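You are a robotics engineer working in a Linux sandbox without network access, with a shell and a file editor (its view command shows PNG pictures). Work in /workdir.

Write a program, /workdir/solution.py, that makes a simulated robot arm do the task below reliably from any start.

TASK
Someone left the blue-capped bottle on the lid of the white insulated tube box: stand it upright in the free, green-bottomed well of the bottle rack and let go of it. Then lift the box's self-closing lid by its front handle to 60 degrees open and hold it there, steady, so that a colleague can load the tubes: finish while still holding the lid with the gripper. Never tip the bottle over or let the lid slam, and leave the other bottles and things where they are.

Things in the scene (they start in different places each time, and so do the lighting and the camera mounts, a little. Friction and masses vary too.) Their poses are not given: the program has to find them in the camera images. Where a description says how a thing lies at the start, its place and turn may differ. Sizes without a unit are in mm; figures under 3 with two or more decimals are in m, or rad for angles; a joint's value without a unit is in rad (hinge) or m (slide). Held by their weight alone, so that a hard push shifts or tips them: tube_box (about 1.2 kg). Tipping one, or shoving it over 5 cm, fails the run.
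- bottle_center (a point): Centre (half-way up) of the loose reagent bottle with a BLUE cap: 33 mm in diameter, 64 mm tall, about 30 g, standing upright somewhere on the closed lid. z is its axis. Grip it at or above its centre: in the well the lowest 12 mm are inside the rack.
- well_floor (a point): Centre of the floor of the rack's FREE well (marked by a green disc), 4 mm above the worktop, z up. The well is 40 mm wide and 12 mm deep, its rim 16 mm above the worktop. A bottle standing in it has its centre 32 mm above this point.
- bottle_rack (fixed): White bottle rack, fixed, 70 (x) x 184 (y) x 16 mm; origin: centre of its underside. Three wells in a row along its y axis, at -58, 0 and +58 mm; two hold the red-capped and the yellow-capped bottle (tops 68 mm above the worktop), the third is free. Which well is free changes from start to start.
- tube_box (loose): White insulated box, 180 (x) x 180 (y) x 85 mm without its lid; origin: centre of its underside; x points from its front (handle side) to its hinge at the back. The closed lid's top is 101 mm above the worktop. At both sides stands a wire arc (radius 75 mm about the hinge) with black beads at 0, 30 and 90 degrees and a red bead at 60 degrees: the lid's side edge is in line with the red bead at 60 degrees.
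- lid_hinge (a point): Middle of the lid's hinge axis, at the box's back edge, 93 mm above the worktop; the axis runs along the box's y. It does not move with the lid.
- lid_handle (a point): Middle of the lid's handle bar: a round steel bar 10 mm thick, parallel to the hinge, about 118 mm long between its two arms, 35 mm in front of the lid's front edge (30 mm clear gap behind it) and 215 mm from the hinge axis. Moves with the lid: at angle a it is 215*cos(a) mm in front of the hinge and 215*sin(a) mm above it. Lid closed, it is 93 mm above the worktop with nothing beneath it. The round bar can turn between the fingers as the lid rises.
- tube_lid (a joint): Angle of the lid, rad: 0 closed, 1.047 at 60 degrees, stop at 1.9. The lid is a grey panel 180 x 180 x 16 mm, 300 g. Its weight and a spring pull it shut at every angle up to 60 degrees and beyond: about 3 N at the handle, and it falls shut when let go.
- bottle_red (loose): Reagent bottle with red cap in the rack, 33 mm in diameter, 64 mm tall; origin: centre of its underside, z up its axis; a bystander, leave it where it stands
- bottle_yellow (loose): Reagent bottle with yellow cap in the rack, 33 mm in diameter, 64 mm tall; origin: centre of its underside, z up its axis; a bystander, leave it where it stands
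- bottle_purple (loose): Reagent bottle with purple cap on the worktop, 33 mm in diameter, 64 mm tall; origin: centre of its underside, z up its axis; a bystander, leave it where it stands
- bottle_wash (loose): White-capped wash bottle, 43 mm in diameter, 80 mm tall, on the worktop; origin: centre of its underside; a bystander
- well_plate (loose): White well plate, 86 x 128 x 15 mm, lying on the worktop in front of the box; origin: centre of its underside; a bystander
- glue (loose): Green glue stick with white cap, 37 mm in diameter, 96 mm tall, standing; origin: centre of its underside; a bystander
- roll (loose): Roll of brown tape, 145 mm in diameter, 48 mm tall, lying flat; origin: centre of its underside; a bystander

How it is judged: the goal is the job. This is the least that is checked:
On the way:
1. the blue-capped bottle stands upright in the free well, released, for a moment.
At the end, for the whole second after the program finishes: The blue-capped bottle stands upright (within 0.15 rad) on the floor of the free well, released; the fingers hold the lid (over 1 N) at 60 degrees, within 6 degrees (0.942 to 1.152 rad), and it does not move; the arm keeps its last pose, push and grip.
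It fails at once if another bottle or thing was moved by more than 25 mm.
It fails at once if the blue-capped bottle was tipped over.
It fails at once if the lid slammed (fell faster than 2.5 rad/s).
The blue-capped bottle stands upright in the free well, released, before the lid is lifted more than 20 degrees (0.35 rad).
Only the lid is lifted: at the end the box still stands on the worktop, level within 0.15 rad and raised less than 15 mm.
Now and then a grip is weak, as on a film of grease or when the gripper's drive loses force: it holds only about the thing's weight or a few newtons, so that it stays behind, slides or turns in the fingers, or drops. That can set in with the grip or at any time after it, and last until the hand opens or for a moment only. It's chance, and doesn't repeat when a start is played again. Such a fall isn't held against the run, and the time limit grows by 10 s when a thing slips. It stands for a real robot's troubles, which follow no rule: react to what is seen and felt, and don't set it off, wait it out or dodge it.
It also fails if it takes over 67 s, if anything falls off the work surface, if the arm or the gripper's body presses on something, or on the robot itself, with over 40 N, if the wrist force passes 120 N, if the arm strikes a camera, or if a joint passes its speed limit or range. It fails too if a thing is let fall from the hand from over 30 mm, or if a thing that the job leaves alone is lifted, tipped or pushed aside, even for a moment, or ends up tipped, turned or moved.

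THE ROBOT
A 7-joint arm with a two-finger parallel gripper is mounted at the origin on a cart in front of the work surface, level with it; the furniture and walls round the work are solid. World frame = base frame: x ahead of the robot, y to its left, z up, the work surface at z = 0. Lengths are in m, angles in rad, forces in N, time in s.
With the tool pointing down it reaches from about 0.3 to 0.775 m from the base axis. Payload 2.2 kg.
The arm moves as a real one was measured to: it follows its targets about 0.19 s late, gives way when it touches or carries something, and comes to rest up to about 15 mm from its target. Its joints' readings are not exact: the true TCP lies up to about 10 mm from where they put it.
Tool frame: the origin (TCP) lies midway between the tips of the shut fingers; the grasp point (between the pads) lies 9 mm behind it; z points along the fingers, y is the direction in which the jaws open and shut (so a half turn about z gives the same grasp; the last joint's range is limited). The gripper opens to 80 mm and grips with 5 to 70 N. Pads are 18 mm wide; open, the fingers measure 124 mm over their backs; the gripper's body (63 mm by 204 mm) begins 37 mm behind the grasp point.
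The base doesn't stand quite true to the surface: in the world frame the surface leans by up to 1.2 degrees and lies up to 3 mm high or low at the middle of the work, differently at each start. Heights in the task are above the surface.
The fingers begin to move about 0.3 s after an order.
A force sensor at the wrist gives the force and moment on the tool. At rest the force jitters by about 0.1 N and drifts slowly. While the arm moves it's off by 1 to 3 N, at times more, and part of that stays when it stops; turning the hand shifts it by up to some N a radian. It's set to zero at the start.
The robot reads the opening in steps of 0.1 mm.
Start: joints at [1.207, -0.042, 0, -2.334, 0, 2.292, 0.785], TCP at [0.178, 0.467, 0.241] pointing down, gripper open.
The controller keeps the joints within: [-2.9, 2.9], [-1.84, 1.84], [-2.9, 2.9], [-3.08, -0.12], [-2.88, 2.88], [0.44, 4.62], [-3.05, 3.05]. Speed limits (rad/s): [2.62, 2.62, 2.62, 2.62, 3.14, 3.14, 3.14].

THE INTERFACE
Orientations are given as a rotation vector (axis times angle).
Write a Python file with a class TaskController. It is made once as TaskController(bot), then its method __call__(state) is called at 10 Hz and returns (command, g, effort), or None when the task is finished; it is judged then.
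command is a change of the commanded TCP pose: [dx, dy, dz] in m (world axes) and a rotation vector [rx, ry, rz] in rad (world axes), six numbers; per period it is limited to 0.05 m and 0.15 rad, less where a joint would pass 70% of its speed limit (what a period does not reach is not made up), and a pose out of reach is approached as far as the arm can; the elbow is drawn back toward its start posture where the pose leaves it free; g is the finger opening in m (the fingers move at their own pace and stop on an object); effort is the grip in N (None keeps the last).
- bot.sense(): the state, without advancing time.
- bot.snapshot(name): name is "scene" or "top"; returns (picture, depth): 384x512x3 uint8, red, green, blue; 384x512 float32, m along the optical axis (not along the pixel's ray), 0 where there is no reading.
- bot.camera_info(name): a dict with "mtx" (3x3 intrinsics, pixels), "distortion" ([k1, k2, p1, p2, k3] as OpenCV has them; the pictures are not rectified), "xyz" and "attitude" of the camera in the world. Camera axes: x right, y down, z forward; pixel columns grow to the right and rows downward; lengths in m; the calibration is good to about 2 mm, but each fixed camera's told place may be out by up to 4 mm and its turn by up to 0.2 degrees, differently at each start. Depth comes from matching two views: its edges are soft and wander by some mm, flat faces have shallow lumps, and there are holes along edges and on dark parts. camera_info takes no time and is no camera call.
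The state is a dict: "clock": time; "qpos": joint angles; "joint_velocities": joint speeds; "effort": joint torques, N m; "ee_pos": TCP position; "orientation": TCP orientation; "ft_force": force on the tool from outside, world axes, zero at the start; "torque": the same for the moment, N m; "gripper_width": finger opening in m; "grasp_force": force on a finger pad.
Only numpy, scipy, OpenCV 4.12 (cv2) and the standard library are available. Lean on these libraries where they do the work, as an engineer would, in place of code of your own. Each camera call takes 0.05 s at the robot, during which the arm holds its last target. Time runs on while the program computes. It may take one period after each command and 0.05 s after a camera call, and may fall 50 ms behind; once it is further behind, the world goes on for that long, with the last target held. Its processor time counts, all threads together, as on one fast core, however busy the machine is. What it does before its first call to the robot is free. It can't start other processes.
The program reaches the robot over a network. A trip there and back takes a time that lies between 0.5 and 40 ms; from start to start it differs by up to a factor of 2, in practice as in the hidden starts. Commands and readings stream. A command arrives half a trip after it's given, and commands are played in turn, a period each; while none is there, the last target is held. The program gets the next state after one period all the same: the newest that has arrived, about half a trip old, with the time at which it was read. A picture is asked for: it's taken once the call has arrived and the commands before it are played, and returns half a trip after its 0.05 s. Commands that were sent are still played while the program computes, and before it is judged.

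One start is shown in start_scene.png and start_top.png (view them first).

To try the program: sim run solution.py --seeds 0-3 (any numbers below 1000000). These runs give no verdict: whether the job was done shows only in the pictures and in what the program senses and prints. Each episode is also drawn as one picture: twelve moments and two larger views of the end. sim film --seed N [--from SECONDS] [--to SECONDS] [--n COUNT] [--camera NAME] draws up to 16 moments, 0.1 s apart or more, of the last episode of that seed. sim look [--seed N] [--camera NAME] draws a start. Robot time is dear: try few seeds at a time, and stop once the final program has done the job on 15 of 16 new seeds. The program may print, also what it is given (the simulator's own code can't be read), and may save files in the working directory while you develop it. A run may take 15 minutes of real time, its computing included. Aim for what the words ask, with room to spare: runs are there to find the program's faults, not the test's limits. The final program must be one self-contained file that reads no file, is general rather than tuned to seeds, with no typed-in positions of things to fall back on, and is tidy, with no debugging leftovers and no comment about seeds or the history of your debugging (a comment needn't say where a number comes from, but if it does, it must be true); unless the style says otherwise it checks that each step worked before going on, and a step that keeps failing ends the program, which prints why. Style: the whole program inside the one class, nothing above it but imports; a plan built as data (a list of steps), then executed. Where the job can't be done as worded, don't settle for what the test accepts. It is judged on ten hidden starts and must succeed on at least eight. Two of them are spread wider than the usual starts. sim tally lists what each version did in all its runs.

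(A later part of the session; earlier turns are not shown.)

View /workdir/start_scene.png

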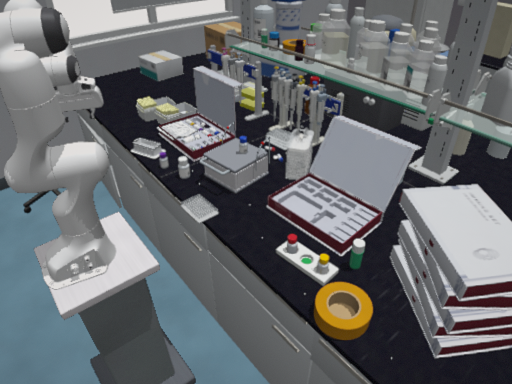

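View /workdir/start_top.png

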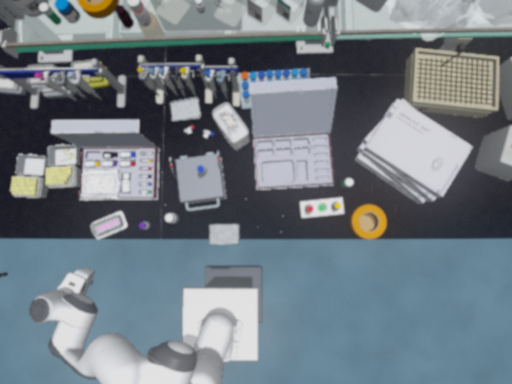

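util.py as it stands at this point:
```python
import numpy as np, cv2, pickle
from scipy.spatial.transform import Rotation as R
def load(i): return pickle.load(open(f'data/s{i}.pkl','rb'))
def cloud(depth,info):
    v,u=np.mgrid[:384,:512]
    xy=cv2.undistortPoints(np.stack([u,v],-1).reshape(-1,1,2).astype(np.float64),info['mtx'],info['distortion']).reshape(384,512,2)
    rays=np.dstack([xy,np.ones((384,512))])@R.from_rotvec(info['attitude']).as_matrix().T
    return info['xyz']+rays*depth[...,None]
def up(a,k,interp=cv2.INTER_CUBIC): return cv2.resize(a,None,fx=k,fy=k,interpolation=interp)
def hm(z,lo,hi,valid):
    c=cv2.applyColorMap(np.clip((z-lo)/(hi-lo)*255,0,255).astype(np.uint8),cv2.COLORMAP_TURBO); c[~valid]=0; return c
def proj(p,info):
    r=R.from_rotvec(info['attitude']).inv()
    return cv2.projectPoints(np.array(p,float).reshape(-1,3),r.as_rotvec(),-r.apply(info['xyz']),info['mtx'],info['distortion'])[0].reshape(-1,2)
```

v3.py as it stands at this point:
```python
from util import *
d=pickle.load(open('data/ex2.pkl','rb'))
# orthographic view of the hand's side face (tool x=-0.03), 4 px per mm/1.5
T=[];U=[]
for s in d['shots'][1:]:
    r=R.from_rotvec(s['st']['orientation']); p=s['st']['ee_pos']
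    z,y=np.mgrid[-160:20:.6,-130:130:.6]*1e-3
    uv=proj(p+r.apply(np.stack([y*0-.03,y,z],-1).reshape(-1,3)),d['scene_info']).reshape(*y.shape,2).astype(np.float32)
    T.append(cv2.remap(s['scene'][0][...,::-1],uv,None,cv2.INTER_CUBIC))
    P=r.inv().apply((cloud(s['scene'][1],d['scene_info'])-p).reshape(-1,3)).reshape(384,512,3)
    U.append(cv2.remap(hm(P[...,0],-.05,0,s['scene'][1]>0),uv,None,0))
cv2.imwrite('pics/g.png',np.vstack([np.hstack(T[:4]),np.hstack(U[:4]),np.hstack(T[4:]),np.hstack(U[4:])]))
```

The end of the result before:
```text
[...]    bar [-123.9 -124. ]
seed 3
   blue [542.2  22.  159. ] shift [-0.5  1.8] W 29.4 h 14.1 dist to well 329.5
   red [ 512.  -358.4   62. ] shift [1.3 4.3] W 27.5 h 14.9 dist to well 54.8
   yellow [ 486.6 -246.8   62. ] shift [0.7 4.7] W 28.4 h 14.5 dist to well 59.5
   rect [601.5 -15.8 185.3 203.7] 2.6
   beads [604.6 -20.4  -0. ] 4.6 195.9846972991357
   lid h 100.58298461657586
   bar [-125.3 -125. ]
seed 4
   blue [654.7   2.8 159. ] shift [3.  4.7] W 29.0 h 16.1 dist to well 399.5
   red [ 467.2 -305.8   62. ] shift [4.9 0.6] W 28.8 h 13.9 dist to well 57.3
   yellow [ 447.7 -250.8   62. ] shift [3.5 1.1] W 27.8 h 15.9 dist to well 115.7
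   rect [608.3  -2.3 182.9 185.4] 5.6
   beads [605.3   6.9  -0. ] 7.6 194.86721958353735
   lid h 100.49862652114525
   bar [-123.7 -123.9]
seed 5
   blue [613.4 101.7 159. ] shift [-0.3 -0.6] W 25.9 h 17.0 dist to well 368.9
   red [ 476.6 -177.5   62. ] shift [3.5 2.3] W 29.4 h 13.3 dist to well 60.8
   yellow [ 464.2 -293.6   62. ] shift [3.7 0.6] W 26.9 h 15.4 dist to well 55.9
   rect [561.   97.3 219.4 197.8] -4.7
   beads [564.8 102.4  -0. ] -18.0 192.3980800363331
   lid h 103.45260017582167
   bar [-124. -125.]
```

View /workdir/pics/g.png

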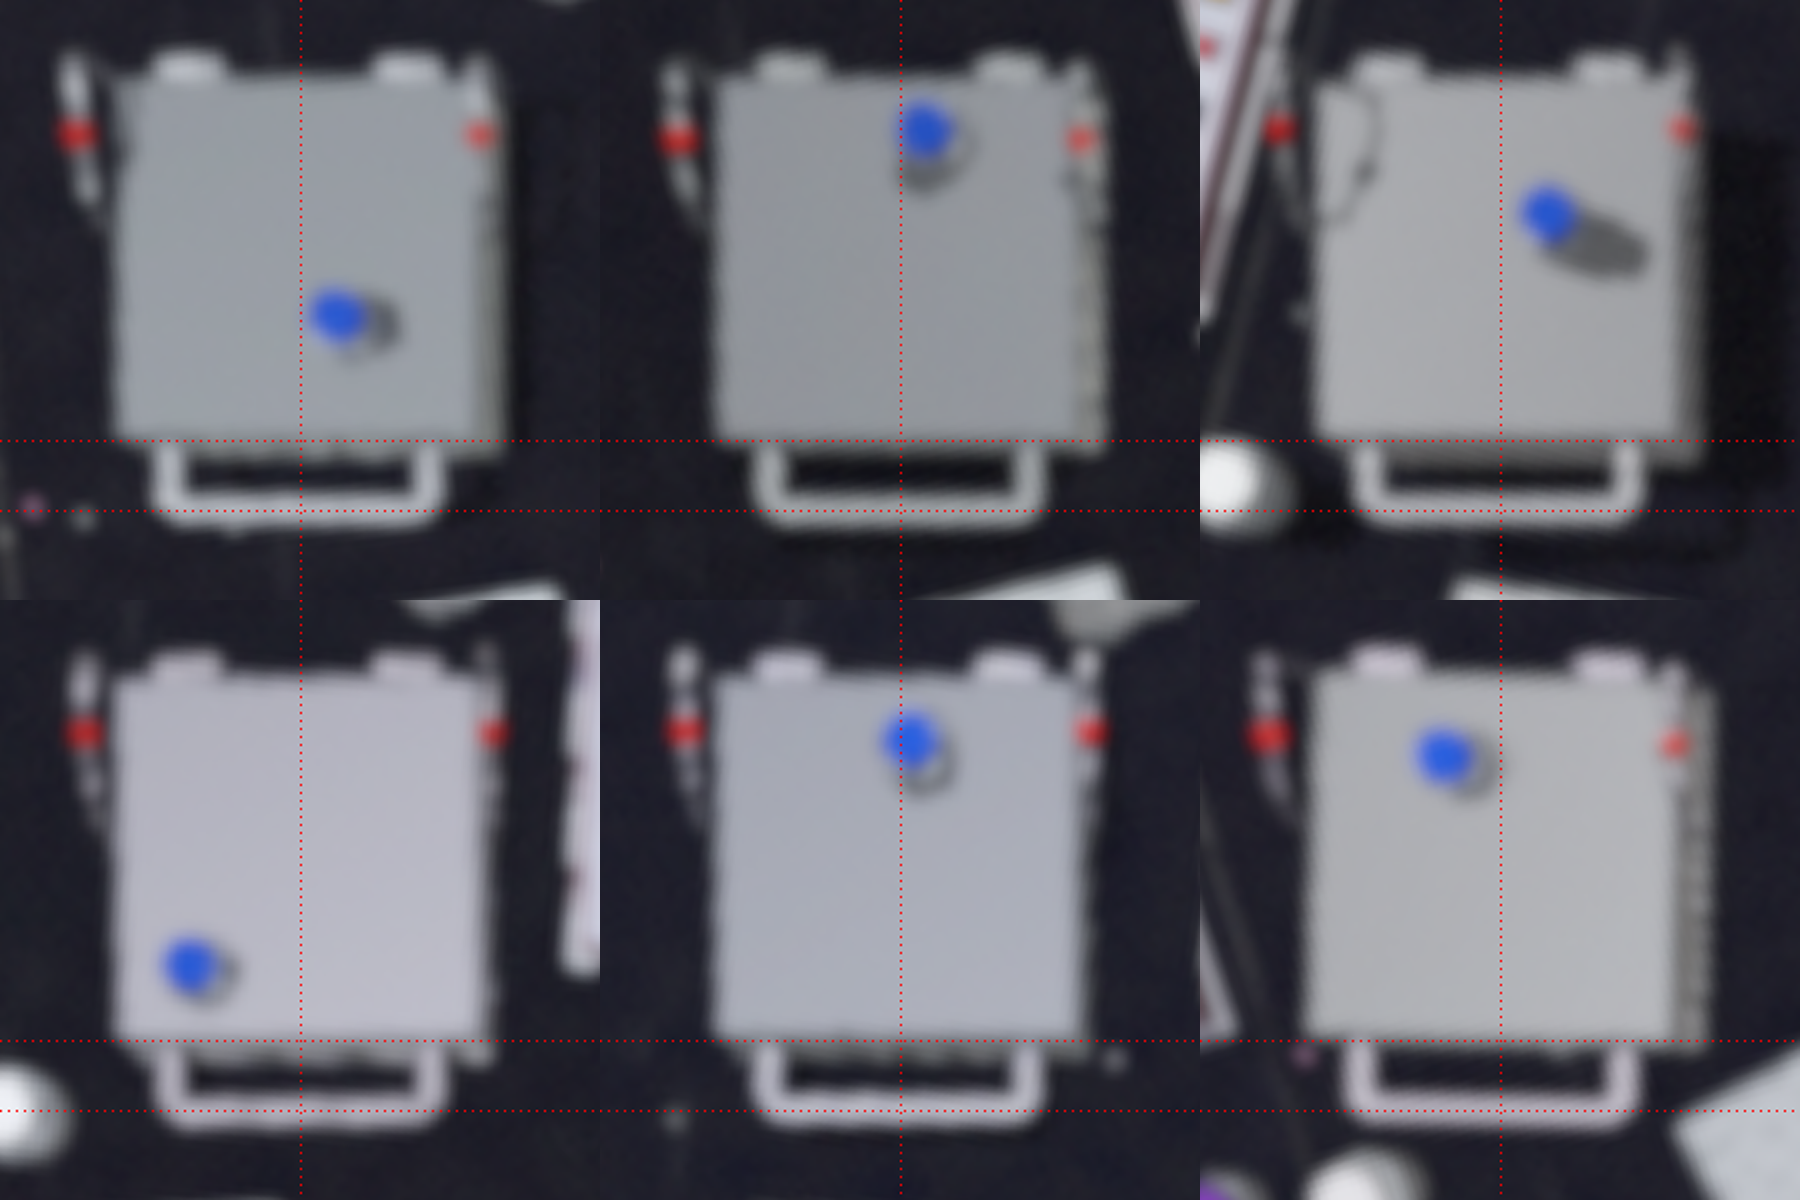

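```bash
cd /workdir; cat > v5.py <<'E'
from util import *
T=[]
for i in (1,4):
    d=load(i); H=np.full((400,700),-1.)
    for n in('top','scene'):
      for s in d[n]:
        P=cloud(s[1],d[n+'_info'])[s[1]>0]; r=((1.1-P[:,0])*500).astype(int); c=((.7-P[:,1])*500).astype(int); m=(r>=0)&(r<400)&(c>=0)&(c<700)&(P[:,2]<.7)
        np.maximum.at(H,(r[m],c[m]),P[m,2])
    H=cv2.dilate(H,np.ones((2,2))); im=up(hm(H,0,.3,H>-.05),2,0)
    for x in np.arange(.4,1.1,.1): im[int((1.1-x)*1000),::3]=255; cv2.putText(im,'%.1f'%x,(0,int((1.1-x)*1000)),0,.6,(255,255,255),2)
    for y in np.arange(-.6,.7,.1): im[::3,int((.7-y)*1000)]=255; cv2.putText(im,'%.1f'%y,(int((.7-y)*1000),790),0,.6,(255,255,255),2)
    im[:30,:300]=hm(np.tile(np.linspace(0,.3,300),(30,1)),0,.3,np.ones((30,300),bool)); im[:30,:300:50]=0
    T.append(im)
cv2.imwrite('pics/g.png',np.vstack(T))
E
python3 v5.py
```

View /workdir/pics/g.png

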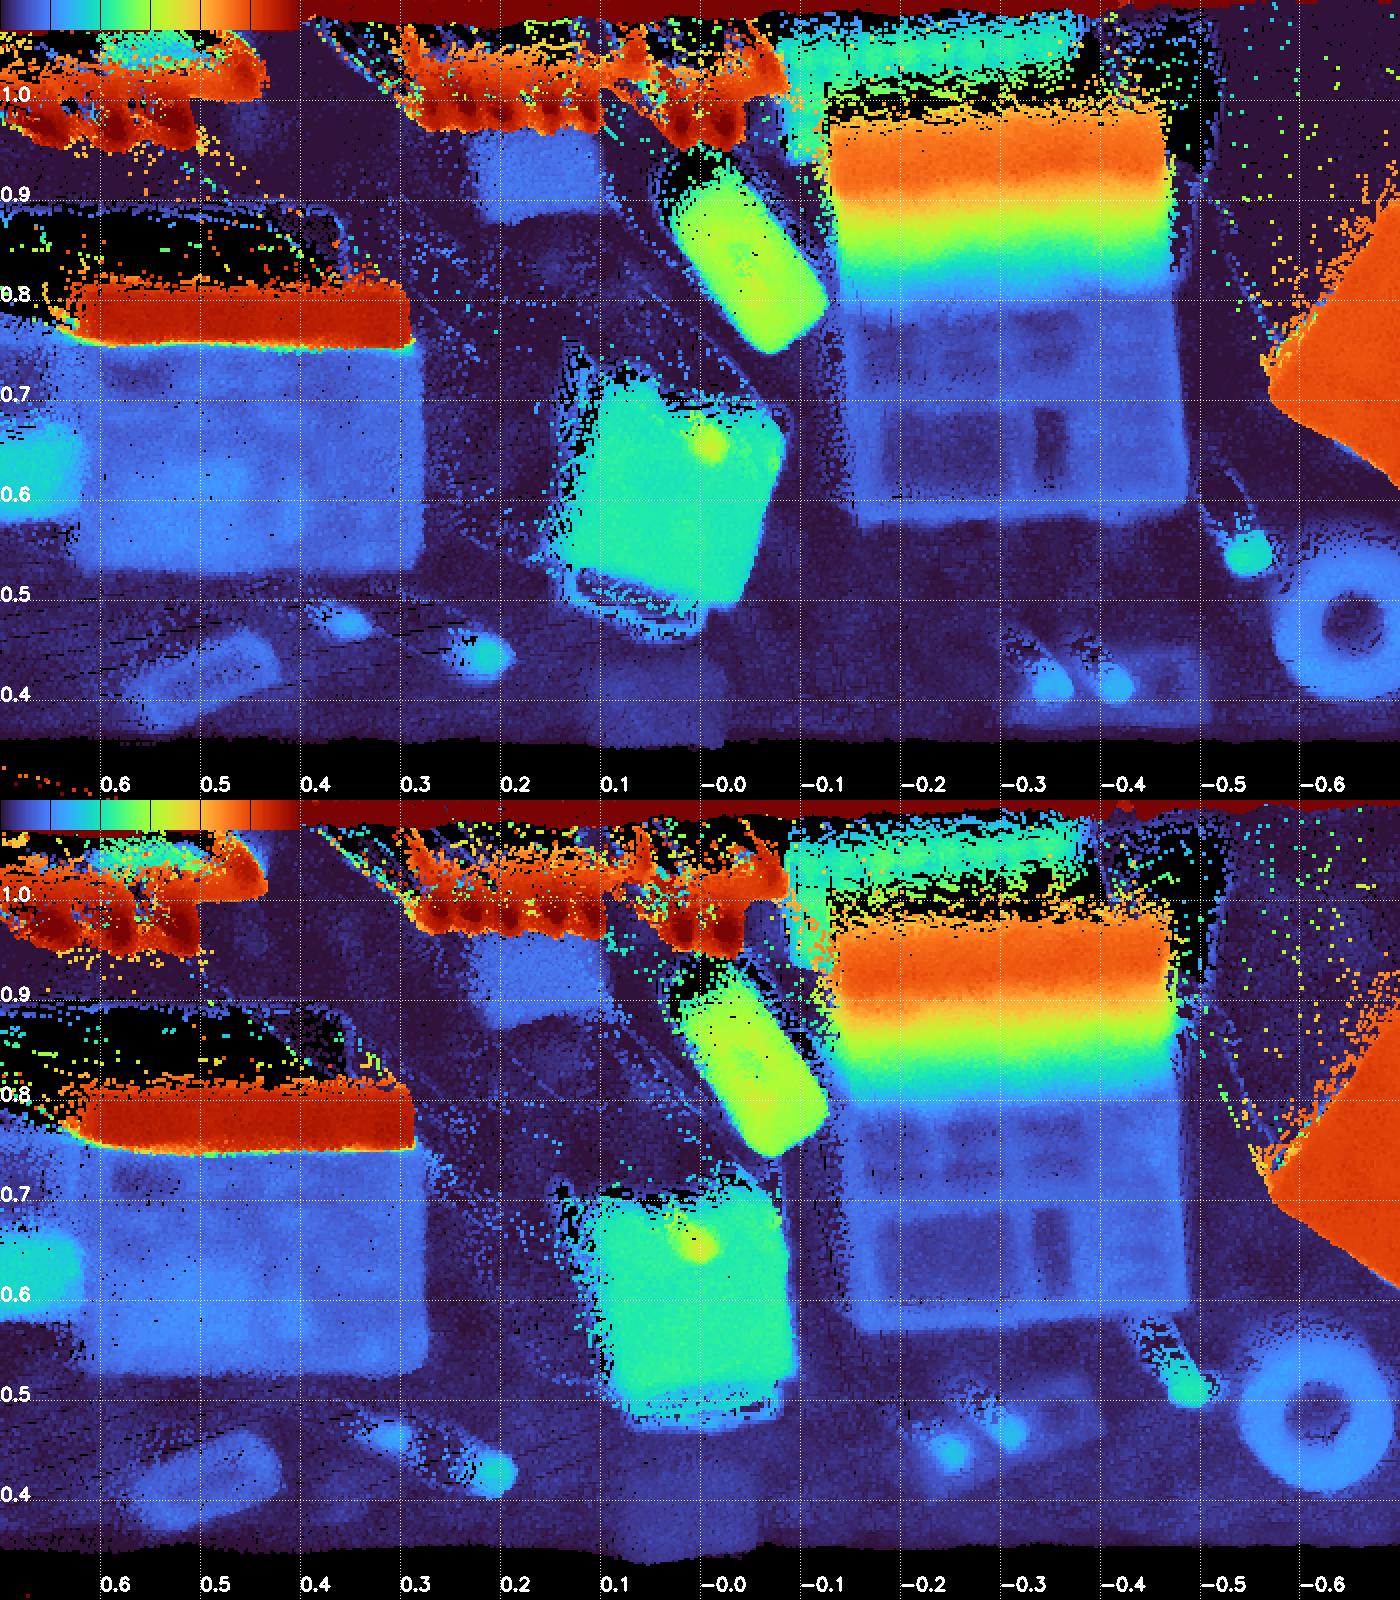

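```bash
cd /workdir; cat > solution.py <<'E'
from collections import deque
from itertools import permutations
from types import SimpleNamespace

import cv2
import numpy as np
from scipy import ndimage
from scipy.optimize import least_squares
from scipy.spatial.transform import Rotation


class TaskController:
    """Racks the blue-capped bottle, then lifts the box's lid to 60 degrees and holds it."""

    PERIOD = 0.1
    UP = np.array([0.0, 0.0, 1.0])
    HUES = {"blue": 226, "red": 355, "yellow": 50, "green": 138}

    BOTTLE_HEIGHT, CAP_HEIGHT, GRIP_HEIGHT = 0.064, 0.056, 0.050
    WELL_FLOOR, WELL_RIM, WELL_PITCH = 0.004, 0.016, 0.058
    LID_TOP, LID_SIDE, HINGE_HEIGHT, HANDLE_RADIUS = 0.101, 0.180, 0.093, 0.215
    ARC_RADIUS, ARC_SPACING, OPEN_ANGLE = 0.075, 0.194, np.radians(60)

    PAD_DEPTH, BAR_DEPTH = 0.009, 0.012
    MARK, MARK_SIZE, SIDE_FACE = np.array([-0.0326, 0.0583, -0.132]), (0.030, 0.021), -0.0181
    HANDLE_TILT = np.radians(20)

    class StepFailed(Exception):
        """A step did not have the effect it should."""

    class Camera:
        """One RGB-D camera with its latest picture, in the bench frame."""

        def __init__(self, bot, name):
            info = bot.camera_info(name)
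            self.bot, self.name = bot, name
            self.mtx, self.distortion = info["mtx"], info["distortion"]
            self.pos, self.rot = np.array(info["xyz"]), Rotation.from_rotvec(info["attitude"])
            self.depth_scale = 1.0
            self.grid = self.unproject(np.mgrid[:384, :512][::-1].reshape(2, -1).T)

        def unproject(self, pixels):
            pixels = np.asarray(pixels, float).reshape(-1, 1, 2)
            xy = cv2.undistortPoints(pixels, self.mtx, self.distortion).reshape(-1, 2)
            return np.c_[xy, np.ones(len(xy))]

        def project(self, points):
            local = self.rot.inv().apply(np.reshape(points, (-1, 3)) - self.pos)
            pixels = cv2.projectPoints(local, np.zeros(3), np.zeros(3), self.mtx, self.distortion)[0]
            return pixels.reshape(np.shape(points)[:-1] + (2,))

        def at_height(self, pixel, z):
            ray = self.rot.apply(self.unproject(pixel)[0])
            return self.pos + ray * (z - self.pos[2]) / ray[2]

        def capture(self, frames):
            pictures, depths = zip(*(self.bot.snapshot(self.name) for _ in range(frames)))
            self.rgb = np.mean(pictures, axis=0, dtype=np.float32)
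            self.hsv = cv2.cvtColor(self.rgb, cv2.COLOR_RGB2HSV)
            self.depth = np.where(np.min(depths, axis=0) > 0, np.mean(depths, axis=0), np.nan)
            self.update_cloud()

        def update_cloud(self):
            local = self.grid * (self.depth.reshape(-1, 1) * self.depth_scale)
            self.cloud = (local @ self.rot.as_matrix().T + self.pos).reshape(384, 512, 3)

        def level(self):
            """Fits the dark worktop and makes it z = 0. Returns the turn and its pivot."""
            x, y, z = self.cloud.transpose(2, 0, 1)
            near = (abs(z) < 0.035) & (x > 0.3) & (np.hypot(x, y) < 0.85) & (self.hsv[..., 2] < 90)
            points = self.cloud[ndimage.binary_erosion(near, np.ones((3, 3)))][::3]
            pivot = points.mean(axis=0) * [1, 1, 0]
            design = np.c_[(points - pivot)[:, :2], np.ones(len(points))]
            plane = least_squares(lambda k: design @ k - points[:, 2], np.zeros(3),
                                  lambda k: design, loss="cauchy", f_scale=0.003).x
            turn = Rotation.align_vectors([0, 0, 1], [-plane[0], -plane[1], 1])[0]
            self.pos, self.rot = pivot + turn.apply(self.pos - pivot), turn * self.rot
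            self.depth_scale = self.pos[2] / (self.pos[2] - plane[2])
            self.update_cloud()
            return turn, pivot

        def sample(self, image, points):
            pixels = self.project(points).astype(np.float32)
            return cv2.remap(image.astype(np.float32), pixels, None, cv2.INTER_LINEAR)

        def tint(self, hue):
            off_hue = abs((self.hsv[..., 0] - hue + 180) % 360 - 180)
            return self.hsv[..., 1] * self.hsv[..., 2] * (off_hue < 22)

        def spots(self, hue):
            """Pixels at which a colour peaks."""
            tint = cv2.GaussianBlur(self.tint(hue), (0, 0), 0.8)
            peaks = (tint == cv2.dilate(tint, np.ones((7, 7)))) & (tint > 35)
            return np.argwhere(peaks)[:, ::-1].astype(float)

        def blob(self, image, pixel, reach, floor):
            """Sub-pixel centre and area of the bright blob nearest to a pixel, or None."""
            zoom, half = 4, reach + 8
            crop = cv2.getRectSubPix(image, (2 * half + 1, 2 * half + 1), tuple(map(float, pixel)))
            crop = cv2.resize(crop, None, fx=zoom, fy=zoom, interpolation=cv2.INTER_CUBIC)
            _, labels, stats, centres = cv2.connectedComponentsWithStats(np.uint8(crop > floor))
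            distance = np.linalg.norm(centres[1:] / zoom - half - 0.5, axis=1)
            distance[stats[1:, cv2.CC_STAT_AREA] < 2 * zoom ** 2] = np.inf
            if not np.any(distance < reach):
                return None
            core = labels == 1 + distance.argmin()
            edge = 0.45 * np.percentile(crop[core], 70)
            _, labels, stats, centres = cv2.connectedComponentsWithStats(np.uint8(crop > edge))
            best = 1 + np.bincount(labels[core])[1:].argmax()
            return SimpleNamespace(pixel=pixel + (centres[best] + 0.5) / zoom - 0.5 - half,
                                   area=stats[best, cv2.CC_STAT_AREA] / zoom ** 2)

        def locate(self, hue, point, reach=6):
            """Where a coloured thing expected at a point is, given the point's height, or None."""
            blob = self.blob(self.tint(hue), self.project(point), reach, 45)
            return blob and self.at_height(blob.pixel, point[2])

    def __init__(self, bot):
        self.state = bot.sense()
        self.top, self.scene = self.Camera(bot, "top"), self.Camera(bot, "scene")
        self.lean, self.pivot, self.offset = Rotation.identity(), np.zeros(3), np.zeros(3)
        self.sent_pos = np.array(self.state["ee_pos"])
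        self.sent_rot = Rotation.from_rotvec(self.state["orientation"])
        self.trim, self.recent_trims, self.recent_goals = np.zeros(6), deque(maxlen=3), deque(maxlen=3)
        self.opening, self.effort = 0.055, 30.0
        self.commands = self.execute(self.build_plan())

    def __call__(self, state):
        self.state = state
        return next(self.commands, None)

    # ---- The plan ----

    def build_plan(self):
        """Each step is (name, action, step to go back to if it fails, tries allowed)."""
        return [
            ("survey", self.survey, "survey", 3),
            ("reach over bottle", self.reach_over_bottle, "reach over bottle", 3),
            ("grip bottle", self.grip_bottle, "reach over bottle", 1),
            ("carry bottle", self.carry_bottle, "reach over bottle", 1),
            ("aim at well", self.aim_at_well, "aim at well", 2),
            ("seat bottle", self.seat_bottle, "aim at well", 4),
            ("release bottle", self.release_bottle, "reach over bottle", 1),
            ("reach over handle", self.reach_over_handle, "reach over handle", 3),
            ("grip handle", self.grip_handle, "reach over handle", 1),
            ("lift lid", self.lift_lid, "reach over handle", 1),
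            ("hold lid", self.hold_lid, "reach over handle", 1),
        ]

    def execute(self, plan):
        names = [step[0] for step in plan]
        failures, index = dict.fromkeys(names, 0), 0
        while index < len(plan):
            name, action, fallback, tries = plan[index]
            try:
                yield from action()
                print(f"{self.state['clock']:5.1f} s  {name}: done")
                index += 1
            except self.StepFailed as reason:
                failures[name] += 1
                print(f"{self.state['clock']:5.1f} s  {name}: failed, {reason}")
                if failures[name] >= tries:
                    print(f"Giving up: '{name}' failed {tries} times.")
                    return
                index = names.index(fallback)

    def require(self, condition, reason):
        if not condition:
            raise self.StepFailed(reason)

    # ---- Steps ----

    def survey(self):
        self.top.capture(3)
        self.scene.capture(3)
        self.top.level()
        turn, self.pivot = self.scene.level()
        self.lean = turn * self.lean
        self.goal_pos, self.goal_rot = self.tcp, self.tool
        self.find_box()
        self.find_well()
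        self.map_obstacles()
        yield from self.wait(0.1)

    def reach_over_bottle(self):
        above = self.cap + 0.045 * self.UP
        yield from self.travel(above, self.facing_camera(above))
        yield from self.settle(0.003)
        self.find_hand()

    def grip_bottle(self):
        grip = self.cap + (self.GRIP_HEIGHT - self.CAP_HEIGHT - self.PAD_DEPTH) * self.UP
        attitude = self.clear_attitude(grip, 0.055, self.cap)
        self.opening = 0.055
        yield from self.move(grip + 0.04 * self.UP, attitude)
        yield from self.settle(0.002)
        yield from self.move(grip, speed=0.04)
        yield from self.settle(0.001)
        self.held = self.tool.inv().apply(self.cap - self.tcp) * [1, 0, 1]
        yield from self.close()
        self.require(self.gripping(0.02, 0.04), "the fingers missed the bottle")

    def carry_bottle(self):
        yield from self.move(self.goal_pos + 0.09 * self.UP)
        above = self.well + 0.085 * self.UP
        yield from self.travel(above, self.facing_camera(above))
        self.require(self.gripping(0.02, 0.04), "the bottle was lost")

    def aim_at_well(self):
        above = self.well + 0.085 * self.UP
        yield from self.move(above, self.facing_camera(above))
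        yield from self.settle(0.003)
        self.find_hand()
        cap = self.scene.locate(self.HUES["blue"], self.tcp + self.tool.apply(self.held))
        self.require(cap is not None, "the cap is not seen in the hand")
        self.held = self.tool.inv().apply(cap - self.tcp)

    def seat_bottle(self):
        seated_cap = self.well + self.CAP_HEIGHT * self.UP
        attitude = self.clear_attitude(seated_cap + self.held[2] * self.UP, 0.045, self.well)
        seated = seated_cap - attitude.apply(self.held)
        yield from self.move(seated + 0.020 * self.UP, attitude)
        yield from self.settle(0.0007, 2.0)
        touched = yield from self.press_down(seated[2] - 0.008)
        gap = self.tcp[2] - seated[2]
        if touched and gap > 0.006:
            self.held[2] = self.tcp[2] - self.WELL_RIM - self.CAP_HEIGHT
            raise self.StepFailed("the bottle stands on the rim")

    def release_bottle(self):
        self.opening = self.state["gripper_width"] + 0.014
        yield from self.wait(0.7, servo=False)
        yield from self.move(self.goal_pos + 0.06 * self.UP, speed=0.08)
        yield from self.wait(0.3)
        self.scene.capture(1)
        seated_cap = self.well + self.CAP_HEIGHT * self.UP
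        cap = self.scene.locate(self.HUES["blue"], seated_cap)
        self.require(cap is not None and np.linalg.norm(cap - seated_cap) < 0.007,
                     "the bottle is not seen standing in the well")

    def reach_over_handle(self):
        above = self.handle(0) + 0.08 * self.UP
        self.opening = 0.026
        yield from self.travel(above, self.facing_camera(above))
        yield from self.settle(0.003)
        self.find_hand()

    def grip_handle(self):
        attitude = self.attitude(self.box_yaw, self.HANDLE_TILT)
        along = attitude.apply(self.UP)
        grip = self.handle(0) + self.BAR_DEPTH * along
        yield from self.move(grip - 0.04 * along, attitude)
        yield from self.settle(0.002)
        yield from self.move(grip, speed=0.04)
        yield from self.settle(0.001)
        yield from self.close()
        self.require(self.gripping(0.006, 0.014), "the fingers missed the handle")

    def lift_lid(self):
        anchor, rest = self.tcp - self.handle(0), self.force
        for share in self.ramp(4.5):
            angle = share * self.OPEN_ANGLE
            radial = (self.handle(angle) - self.hinge) / self.HANDLE_RADIUS
            pull = (self.force - rest) @ radial
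            anchor = anchor + radial * 0.0002 * (pull - np.clip(pull, -1.5, 1.5))
            self.goal_pos = self.handle(angle) + anchor
            yield self.tick(servo=False)
            self.require(self.gripping(0.006, 0.014), "the handle slipped")

    def hold_lid(self):
        yield from self.wait(1.5, servo=False)
        self.require(self.gripping(0.006, 0.014), "the handle slipped")

    # ---- Seeing ----

    def find_box(self):
        """The two red beads beside a lid-high square give the hinge; the cap is on that square."""
        bead_back = self.ARC_RADIUS * np.cos(self.OPEN_ANGLE)
        bead_z = self.HINGE_HEIGHT + self.ARC_RADIUS * np.sin(self.OPEN_ANGLE)
        red, blue = self.HUES["red"], self.HUES["blue"]
        lid = np.stack(np.meshgrid(np.linspace(-0.17, -0.01, 9), np.linspace(-0.08, 0.08, 9),
                                   [self.LID_TOP - self.HINGE_HEIGHT]), axis=-1).reshape(-1, 3)

        def pose(left, right):
            yaw = np.arctan2(right[0] - left[0], left[1] - right[1])
            turn = Rotation.from_euler("z", yaw)
            return (left + right) / 2 + turn.apply([bead_back, 0, self.HINGE_HEIGHT - bead_z]), yaw, turn

        def lid_share(pair):
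            hinge, _, turn = pose(*pair)
            heights = self.top.sample(self.top.cloud[..., 2], (hinge + turn.apply(lid))[None])
            return np.mean(abs(heights - self.LID_TOP) < 0.012)

        beads = [self.top.at_height(pixel, bead_z) for pixel in self.top.spots(red)]
        pairs = [(a, b) for a, b in permutations(beads, 2)
                 if abs(np.linalg.norm(a - b) - self.ARC_SPACING) < 0.012]
        best = max(pairs, key=lid_share, default=None)
        self.require(best and lid_share(best) > 0.7, "the box is not seen")
        beads = [self.top.locate(red, bead, 3) for bead in best]
        self.require(all(bead is not None for bead in beads), "a red bead is not seen")
        hinge, self.box_yaw, turn = pose(*beads)

        middle = hinge + turn.apply([-self.LID_SIDE / 2, 0, 0])
        caps = [self.top.at_height(pixel, self.LID_TOP + self.CAP_HEIGHT) for pixel in self.top.spots(blue)]
        caps = [cap for cap in caps if max(abs(turn.inv().apply(cap - middle)[:2])) < self.LID_SIDE / 2]
        self.require(caps, "no blue cap is seen on the lid")
        self.cap, shift = self.match_cap(blue, caps[0])
        self.hinge = hinge + shift

    def find_well(self):
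        """The green disc that has a red and a yellow cap in its row."""
        cap_z = self.WELL_FLOOR + self.CAP_HEIGHT
        hues = self.HUES["red"], self.HUES["yellow"]
        caps = [np.array([self.top.at_height(pixel, cap_z) for pixel in self.top.spots(hue)]) for hue in hues]
        self.require(all(map(len, caps)), "the racked bottles are not seen")
        for pixel in self.top.spots(self.HUES["green"]):
            disc = self.top.at_height(pixel, self.WELL_FLOOR)
            row = [min(found, key=lambda cap: np.linalg.norm(cap - disc)) for found in caps]
            gaps = sorted(np.linalg.norm((a - b)[:2]) for a, b in [row, (row[0], disc), (row[1], disc)])
            if np.allclose(gaps, self.WELL_PITCH * np.array([1, 1, 2]), atol=0.012):
                shift = np.mean([self.match_cap(hue, cap)[1] for hue, cap in zip(hues, row)], axis=0)
                self.well = self.top.locate(self.HUES["green"], disc) + shift
                return
        raise self.StepFailed("the free well is not seen")

    def match_cap(self, hue, cap):
        """An upright cap's centre for the scene camera, and its shift from the top camera's."""
        bright_top = 0.003 * self.UP
        from_top, from_scene = self.top.locate(hue, cap + bright_top), self.scene.locate(hue, cap)
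        self.require(from_top is not None and from_scene is not None, "a cap is not seen by both cameras")
        return from_scene, from_scene - from_top + bright_top

    def map_obstacles(self):
        """Points on everything that stands up from the bench; the thin wire arcs are added."""
        points = self.top.cloud.reshape(-1, 3)
        angles = np.linspace(0, np.pi / 2, 16)
        arcs = [self.hinge + Rotation.from_euler("z", self.box_yaw).apply(
            np.c_[-self.ARC_RADIUS * np.cos(angles), np.full(16, side), self.ARC_RADIUS * np.sin(angles)])
            for side in (-self.ARC_SPACING / 2, self.ARC_SPACING / 2)]
        self.obstacles = np.vstack([points[points[:, 2] > 0.025] + 0.005 * self.UP, *arcs])

    def find_hand(self):
        """Measures how far the hand is from where the joints put it."""
        camera = self.scene
        camera.capture(2)
        tcp, tool = self.tcp, self.tool
        mark = tcp + tool.apply(self.MARK)
        grey = camera.rgb.mean(axis=2)
        step, (width, height) = 0.002, self.MARK_SIZE
        z, y = np.mgrid[-0.04:0.0401:step, -0.044:0.0441:step]
        patch = camera.sample(grey, mark + np.stack([0 * y, y, z], axis=-1) @ tool.as_matrix().T)
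        template = np.pad(np.zeros((round(height / step), round(width / step)), np.float32), 3, constant_values=1)
        _, score, _, corner = cv2.minMaxLoc(cv2.matchTemplate(patch, template, cv2.TM_CCOEFF_NORMED))
        self.require(score > 0.6, "the hand's mark is not seen")
        window = np.s_[corner[1]:corner[1] + template.shape[0], corner[0]:corner[0] + template.shape[1]]
        dark, light = np.percentile(patch[window], [15, 75])
        weight = np.clip(((dark + light) / 2 - patch[window]) / (light - dark) * 2 + 0.5, 0, 1)
        seen = mark + tool.apply([0, np.average(y[window], weights=weight), np.average(z[window], weights=weight)])
        local = (camera.cloud.reshape(-1, 3) - (tcp + seen - mark)) @ tool.as_matrix()
        face = local[np.all(abs(local - [self.SIDE_FACE, 0, -0.075]) < [0.025, 0.075, 0.015], axis=1), 0]
        self.require(len(face) > 50, "the hand's side is not seen")
        ray = seen - camera.pos
        correction = seen - mark + ray * (np.median(face) - self.SIDE_FACE) / tool.inv().apply(ray)[0]
        self.offset, self.goal_pos = self.offset + correction, self.goal_pos + correction
        self.recent_goals.clear()

    # ---- Geometry ----

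    @property
    def tcp(self):
        return self.pivot + self.lean.apply(self.state["ee_pos"] - self.pivot) + self.offset

    @property
    def tool(self):
        return self.lean * Rotation.from_rotvec(self.state["orientation"])

    @property
    def force(self):
        return np.array(self.state["ft_force"])

    def handle(self, angle):
        reach = self.HANDLE_RADIUS * np.array([-np.cos(angle), 0, np.sin(angle)])
        return self.hinge + Rotation.from_euler("z", self.box_yaw).apply(reach)

    @staticmethod
    def attitude(yaw, tilt=0.0):
        """Tool pointing down, jaws opening along the yaw, fingers tilted toward it."""
        down = Rotation.from_matrix([[0, 1, 0], [1, 0, 0], [0, 0, -1]])
        return Rotation.from_euler("ZY", [yaw, -tilt]) * down

    def facing_camera(self, point, turn=0.0):
        sight = point - self.scene.pos
        return self.attitude(np.arctan2(sight[1], sight[0]) - np.pi / 2 + turn)

    def clearance(self, points, tcp, attitude, opening):
        """Least distance from the points to the fingers and the hand's body."""
        local = attitude.inv().apply(points - tcp)
        boxes = [(0.011, opening / 2 + 0.02, 0.0), (0.032, 0.104, -0.046)]
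        gaps = [np.c_[abs(local[:, :2]) - [x, y], z - local[:, 2]] * [1, 1, -1] for x, y, z in boxes]
        return min(gap.max(axis=1).min(initial=1.0) for gap in gaps)

    def clear_attitude(self, tcp, opening, target):
        """The downward attitude with room round the hand that is nearest to facing the camera."""
        distance = np.linalg.norm((self.obstacles - target)[:, :2], axis=1)
        points = self.obstacles[(distance > 0.03) & (distance < 0.16)]

        def merit(turn):
            room = self.clearance(points, tcp, self.facing_camera(tcp, turn), opening)
            return min(room, 0.015) - 0.003 * abs(turn)

        return self.facing_camera(tcp, max(np.radians(np.arange(-80, 81, 10)), key=merit))

    # ---- Moving ----

    def error(self, pos, rot):
        return np.r_[pos - self.tcp, (rot * self.tool.inv()).as_rotvec()]

    def tick(self, servo=True):
        """One period's command toward the goal pose, with a trim against the arm's stiction."""
        self.recent_goals.append((self.goal_pos, self.goal_rot))
        step = 0.5 * (self.error(*self.recent_goals[0]) - sum(self.recent_trims)) * servo
        limit = np.repeat([0.015, 0.06], 3)
        trim = np.clip(self.trim + step, -limit, limit)
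        self.recent_trims.append(trim - self.trim)
        self.trim = trim
        pos = self.pivot + self.lean.inv().apply(self.goal_pos + trim[:3] - self.offset - self.pivot)
        rot = self.lean.inv() * Rotation.from_rotvec(trim[3:]) * self.goal_rot
        command = np.r_[pos - self.sent_pos, (rot * self.sent_rot.inv()).as_rotvec()]
        self.sent_pos, self.sent_rot = pos, rot
        return command, self.opening, self.effort

    def ramp(self, seconds):
        t = np.linspace(0, 1, max(3, round(seconds / self.PERIOD)) + 1)[1:]
        return t * t * (3 - 2 * t)

    def wait(self, seconds, servo=True):
        for _ in range(round(seconds / self.PERIOD)):
            yield self.tick(servo)

    def move(self, pos, rot=None, speed=0.15):
        start, start_rot = self.goal_pos, self.goal_rot
        turn = np.zeros(3) if rot is None else (rot * start_rot.inv()).as_rotvec()
        distance = np.linalg.norm(pos - start)
        for share in self.ramp(max(distance / speed, np.sqrt(6 * distance / 0.8), np.linalg.norm(turn) / 0.7)):
            self.goal_pos = start + share * (pos - start)
            self.goal_rot = Rotation.from_rotvec(share * turn) * start_rot
            yield self.tick(servo=speed < 0.05)
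        yield from self.wait(0.2, servo=False)

    def travel(self, pos, rot):
        height = max(0.2, pos[2], self.goal_pos[2])
        if self.goal_pos[2] < height - 0.005:
            yield from self.move(np.r_[self.goal_pos[:2], height])
        yield from self.move(np.r_[pos[:2], height], rot, speed=0.22)
        if pos[2] < height - 0.005:
            yield from self.move(pos)

    def settle(self, tolerance, seconds=1.2):
        calm = 0
        for _ in range(round(seconds / self.PERIOD)):
            yield self.tick()
            error = self.error(self.goal_pos, self.goal_rot)
            calm = calm + 1 if np.linalg.norm(error[:2]) < tolerance and abs(error[2]) < 2 * tolerance else 0
            if calm == 3:
                return

    def press_down(self, lowest):
        """Lowers the hand slowly until it meets resistance. Returns whether it did."""
        rest = self.force
        while self.tcp[2] > lowest and self.goal_pos[2] > lowest - 0.012:
            self.goal_pos = self.goal_pos - 0.0013 * self.UP
            yield self.tick(servo=np.array([1, 1, 0, 1, 1, 1]))
            if (self.force - rest)[2] > 3.0:
                self.goal_pos = self.goal_pos + 0.003 * self.UP
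                return True
        return False

    def close(self):
        self.opening = 0.0
        yield from self.wait(0.5, servo=False)
        for _ in range(10):
            width = self.state["gripper_width"]
            yield self.tick(servo=False)
            if abs(width - self.state["gripper_width"]) < 0.0003:
                break
        yield from self.wait(0.1, servo=False)

    def gripping(self, least, most):
        return least < self.state["gripper_width"] < most and self.state["grasp_force"] > 1.0
E
cat > dbg_tail.py <<'E'


import pickle, time
_Base = TaskController
class TaskController(_Base):
    def __init__(s, bot):
        s.log=[]; s.shots=[]; s.stepname=''; s.notes=[]
        s.key='%d'%(abs(bot.camera_info('top')['xyz'][0])*1e6)
        class B:
            def __getattr__(_,k): return getattr(bot,k)
            def snapshot(_,n):
                r=bot.snapshot(n); s.shots.append(dict(cam=n,step=s.stepname,st=s.state,img=r)); return r
        s.infos={n:bot.camera_info(n) for n in('top','scene')}
        _Base.__init__(s,B())
    def build_plan(s):
        def wrap(name,f):
            def g():
                s.stepname=name
                try: yield from f()
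                finally:
                    if name=='survey' and hasattr(s,'well'): print('   key',s.key,'cap',s.cap.round(4),'hinge',s.hinge.round(4),'yaw %.1f'%np.degrees(s.box_yaw),'well',s.well.round(4))
                    if name in('grip bottle','aim at well','seat bottle') and hasattr(s,'held'): print('   held',(s.held*1e3).round(1),'w %.1f'%(s.state['gripper_width']*1e3))
                    if name=='seat bottle': print('   cap-seat',((s.tcp+s.tool.apply(s.held)-s.well-[0,0,s.CAP_HEIGHT])*1e3).round(1),'F',s.force.round(1))
            return g
        return [(p[0],wrap(p[0],p[1]))+tuple(p[2:]) for p in _Base.build_plan(s)]
    def find_hand(s):
        r=_Base.find_hand(s); print('   offset',(s.offset*1e3).round(1)); return r
    def __call__(s,st):
        try: c=_Base.__call__(s,st)
        except Exception:
            import traceback; print(traceback.format_exc()); c=None
        s.log.append(dict(st=st,step=s.stepname,goal=getattr(s,'goal_pos',None),tcp=s.tcp,trim=s.trim.copy(),opening=s.opening))
        if c is None:
            s.stepname='end'; s.scene.capture(1); s.top.capture(1)
            try:
                L=Rotation.from_euler('z',s.box_yaw).inv().apply(s.scene.cloud.reshape(-1,3)-s.hinge); r=np.hypot(L[:,0],L[:,2]); a=np.degrees(np.arctan2(L[:,2]+0,-L[:,0])+np.arcsin(.008/np.maximum(r,.01)))
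                m=(abs(L[:,1])<.07)&(r>.09)&(r<.16)&(a>25)&(a<85); print('   lid angle by depth %.1f (%d px)'%(np.median(a[m]),m.sum()))
                e=s.well+[0,0,s.CAP_HEIGHT]; print('   cap-well scene',((s.scene.locate(226,e)-e)*1e3).round(1), 'top',((s.top.locate(226,e+[0,0,.003])-s.top.locate(355,e*0+[*s.well[:2],.063],30))*1e3).round(1))
            except Exception as ex: print('   nocheck',ex)
            pickle.dump(dict(log=s.log,shots=s.shots,infos=s.infos),open('/workdir/data/run_%s.pkl'%s.key,'wb'))
        return c
E
cat > go.sh <<'E'
cat solution.py $2 dbg_tail.py > dev.py; sim run dev.py --seeds $1
E
cat > lg.py <<'E'
import sys
from util import *
np.set_printoptions(precision=1,suppress=True,linewidth=190,floatmode='fixed')
d=pickle.load(open(f'data/run_{sys.argv[1]}.pkl','rb')); a,b=float(sys.argv[2]),float(sys.argv[3]); k=int(sys.argv[4]) if len(sys.argv)>4 else 1
for l in d['log'][::k]:
    st=l['st']
    if a<=st['clock']<=b: print('%.2f %-12s'%(st['clock'],l['step'][:12]),l['tcp']*1e3,'e',(l['goal']-l['tcp'])*1e3,'tr',l['trim'][:3]*1e3,'F',st['ft_force'],'M',st['torque']*100,'w %.1f g %.1f'%(st['gripper_width']*1e3,st['grasp_force']))
E
sh go.sh 0
```

```text
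seed 0: ran (33.33 s, 0.16 s of it while the program computed)
  peaks (forces smoothed over 0.04 s; joint_speed as a share of its limit): {'wrist_N': 4.22, 'joint_speed': 0.19}
  printed:
    numpy/_core/fromnumeric.py:3860: RuntimeWarning: Mean of empty slice.
      return _methods._mean(a, axis=axis, dtype=dtype,
    numpy/_core/_methods.py:144: RuntimeWarning: invalid value encountered in scalar divide
      ret = ret.dtype.type(ret / rcount)
       key 413698 cap [0.5792 0.0547 0.157 ] hinge [0.7065 0.0688 0.093 ] yaw -6.5 well [ 0.4738 -0.2011  0.004 ]
      0.6 s  survey: done
       offset [ 3.1  8.8 -1.4]
      4.5 s  reach over bottle: done
       held [ -1.2  -0.  -17.5] w 30.0
      9.7 s  grip bottle: done
     13.5 s  carry bottle: done
       offset [ 2.3  7.1 -2.4]
       held [ -3.2  -1.4 -17.5] w 30.0
     14.4 s  aim at well: done
       held [ -3.2  -1.4 -17.8] w 30.0
       cap-seat [ 0.2 -0.6 12. ] F [ 0.3 -0.3  2.9]
     17.1 s  seat bottle: failed, the bottle stands on the rim
       offset [ 2.3  7.6 -2.1]
       held [ -3.9  -1.5 -17.8] w 30.0
     18.7 s  aim at well: done
       held [ -3.9  -1.5 -17.4] w 30.0
       cap-seat [ 0.5 -0.3 12. ] F [ 0.  -0.2  2.9]
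     21.9 s  seat bottle: failed, the bottle stands on the rim
       offset [ 2.6  7.9 -2.4]
       held [ -3.3  -1.3 -17.4] w 30.0
     23.5 s  aim at well: done
       held [ -3.3  -1.3 -17.9] w 30.0
       cap-seat [ 0.5 -0.5 12. ] F [-0.9 -0.8  3.5]
     26.9 s  seat bottle: failed, the bottle stands on the rim
       offset [ 2.7  8.  -2.3]
       held [ -4.2  -1.4 -17.9] w 30.0
     28.5 s  aim at well: done
       held [ -4.2  -1.4 -17.6] w 30.0
       cap-seat [ 0.6 -0.3 12. ] F [-0.4 -0.5  3.3]
     31.9 s  seat bottle: failed, the bottle stands on the rim
    Giving up: 'seat bottle' failed 4 times.
       lid angle by depth nan (0 px)
       nocheck unsupported operand type(s) for -: 'NoneType' and 'float'
seed 0 drawn, picture: /workdir/pics/film_10_0.png
1 run
```

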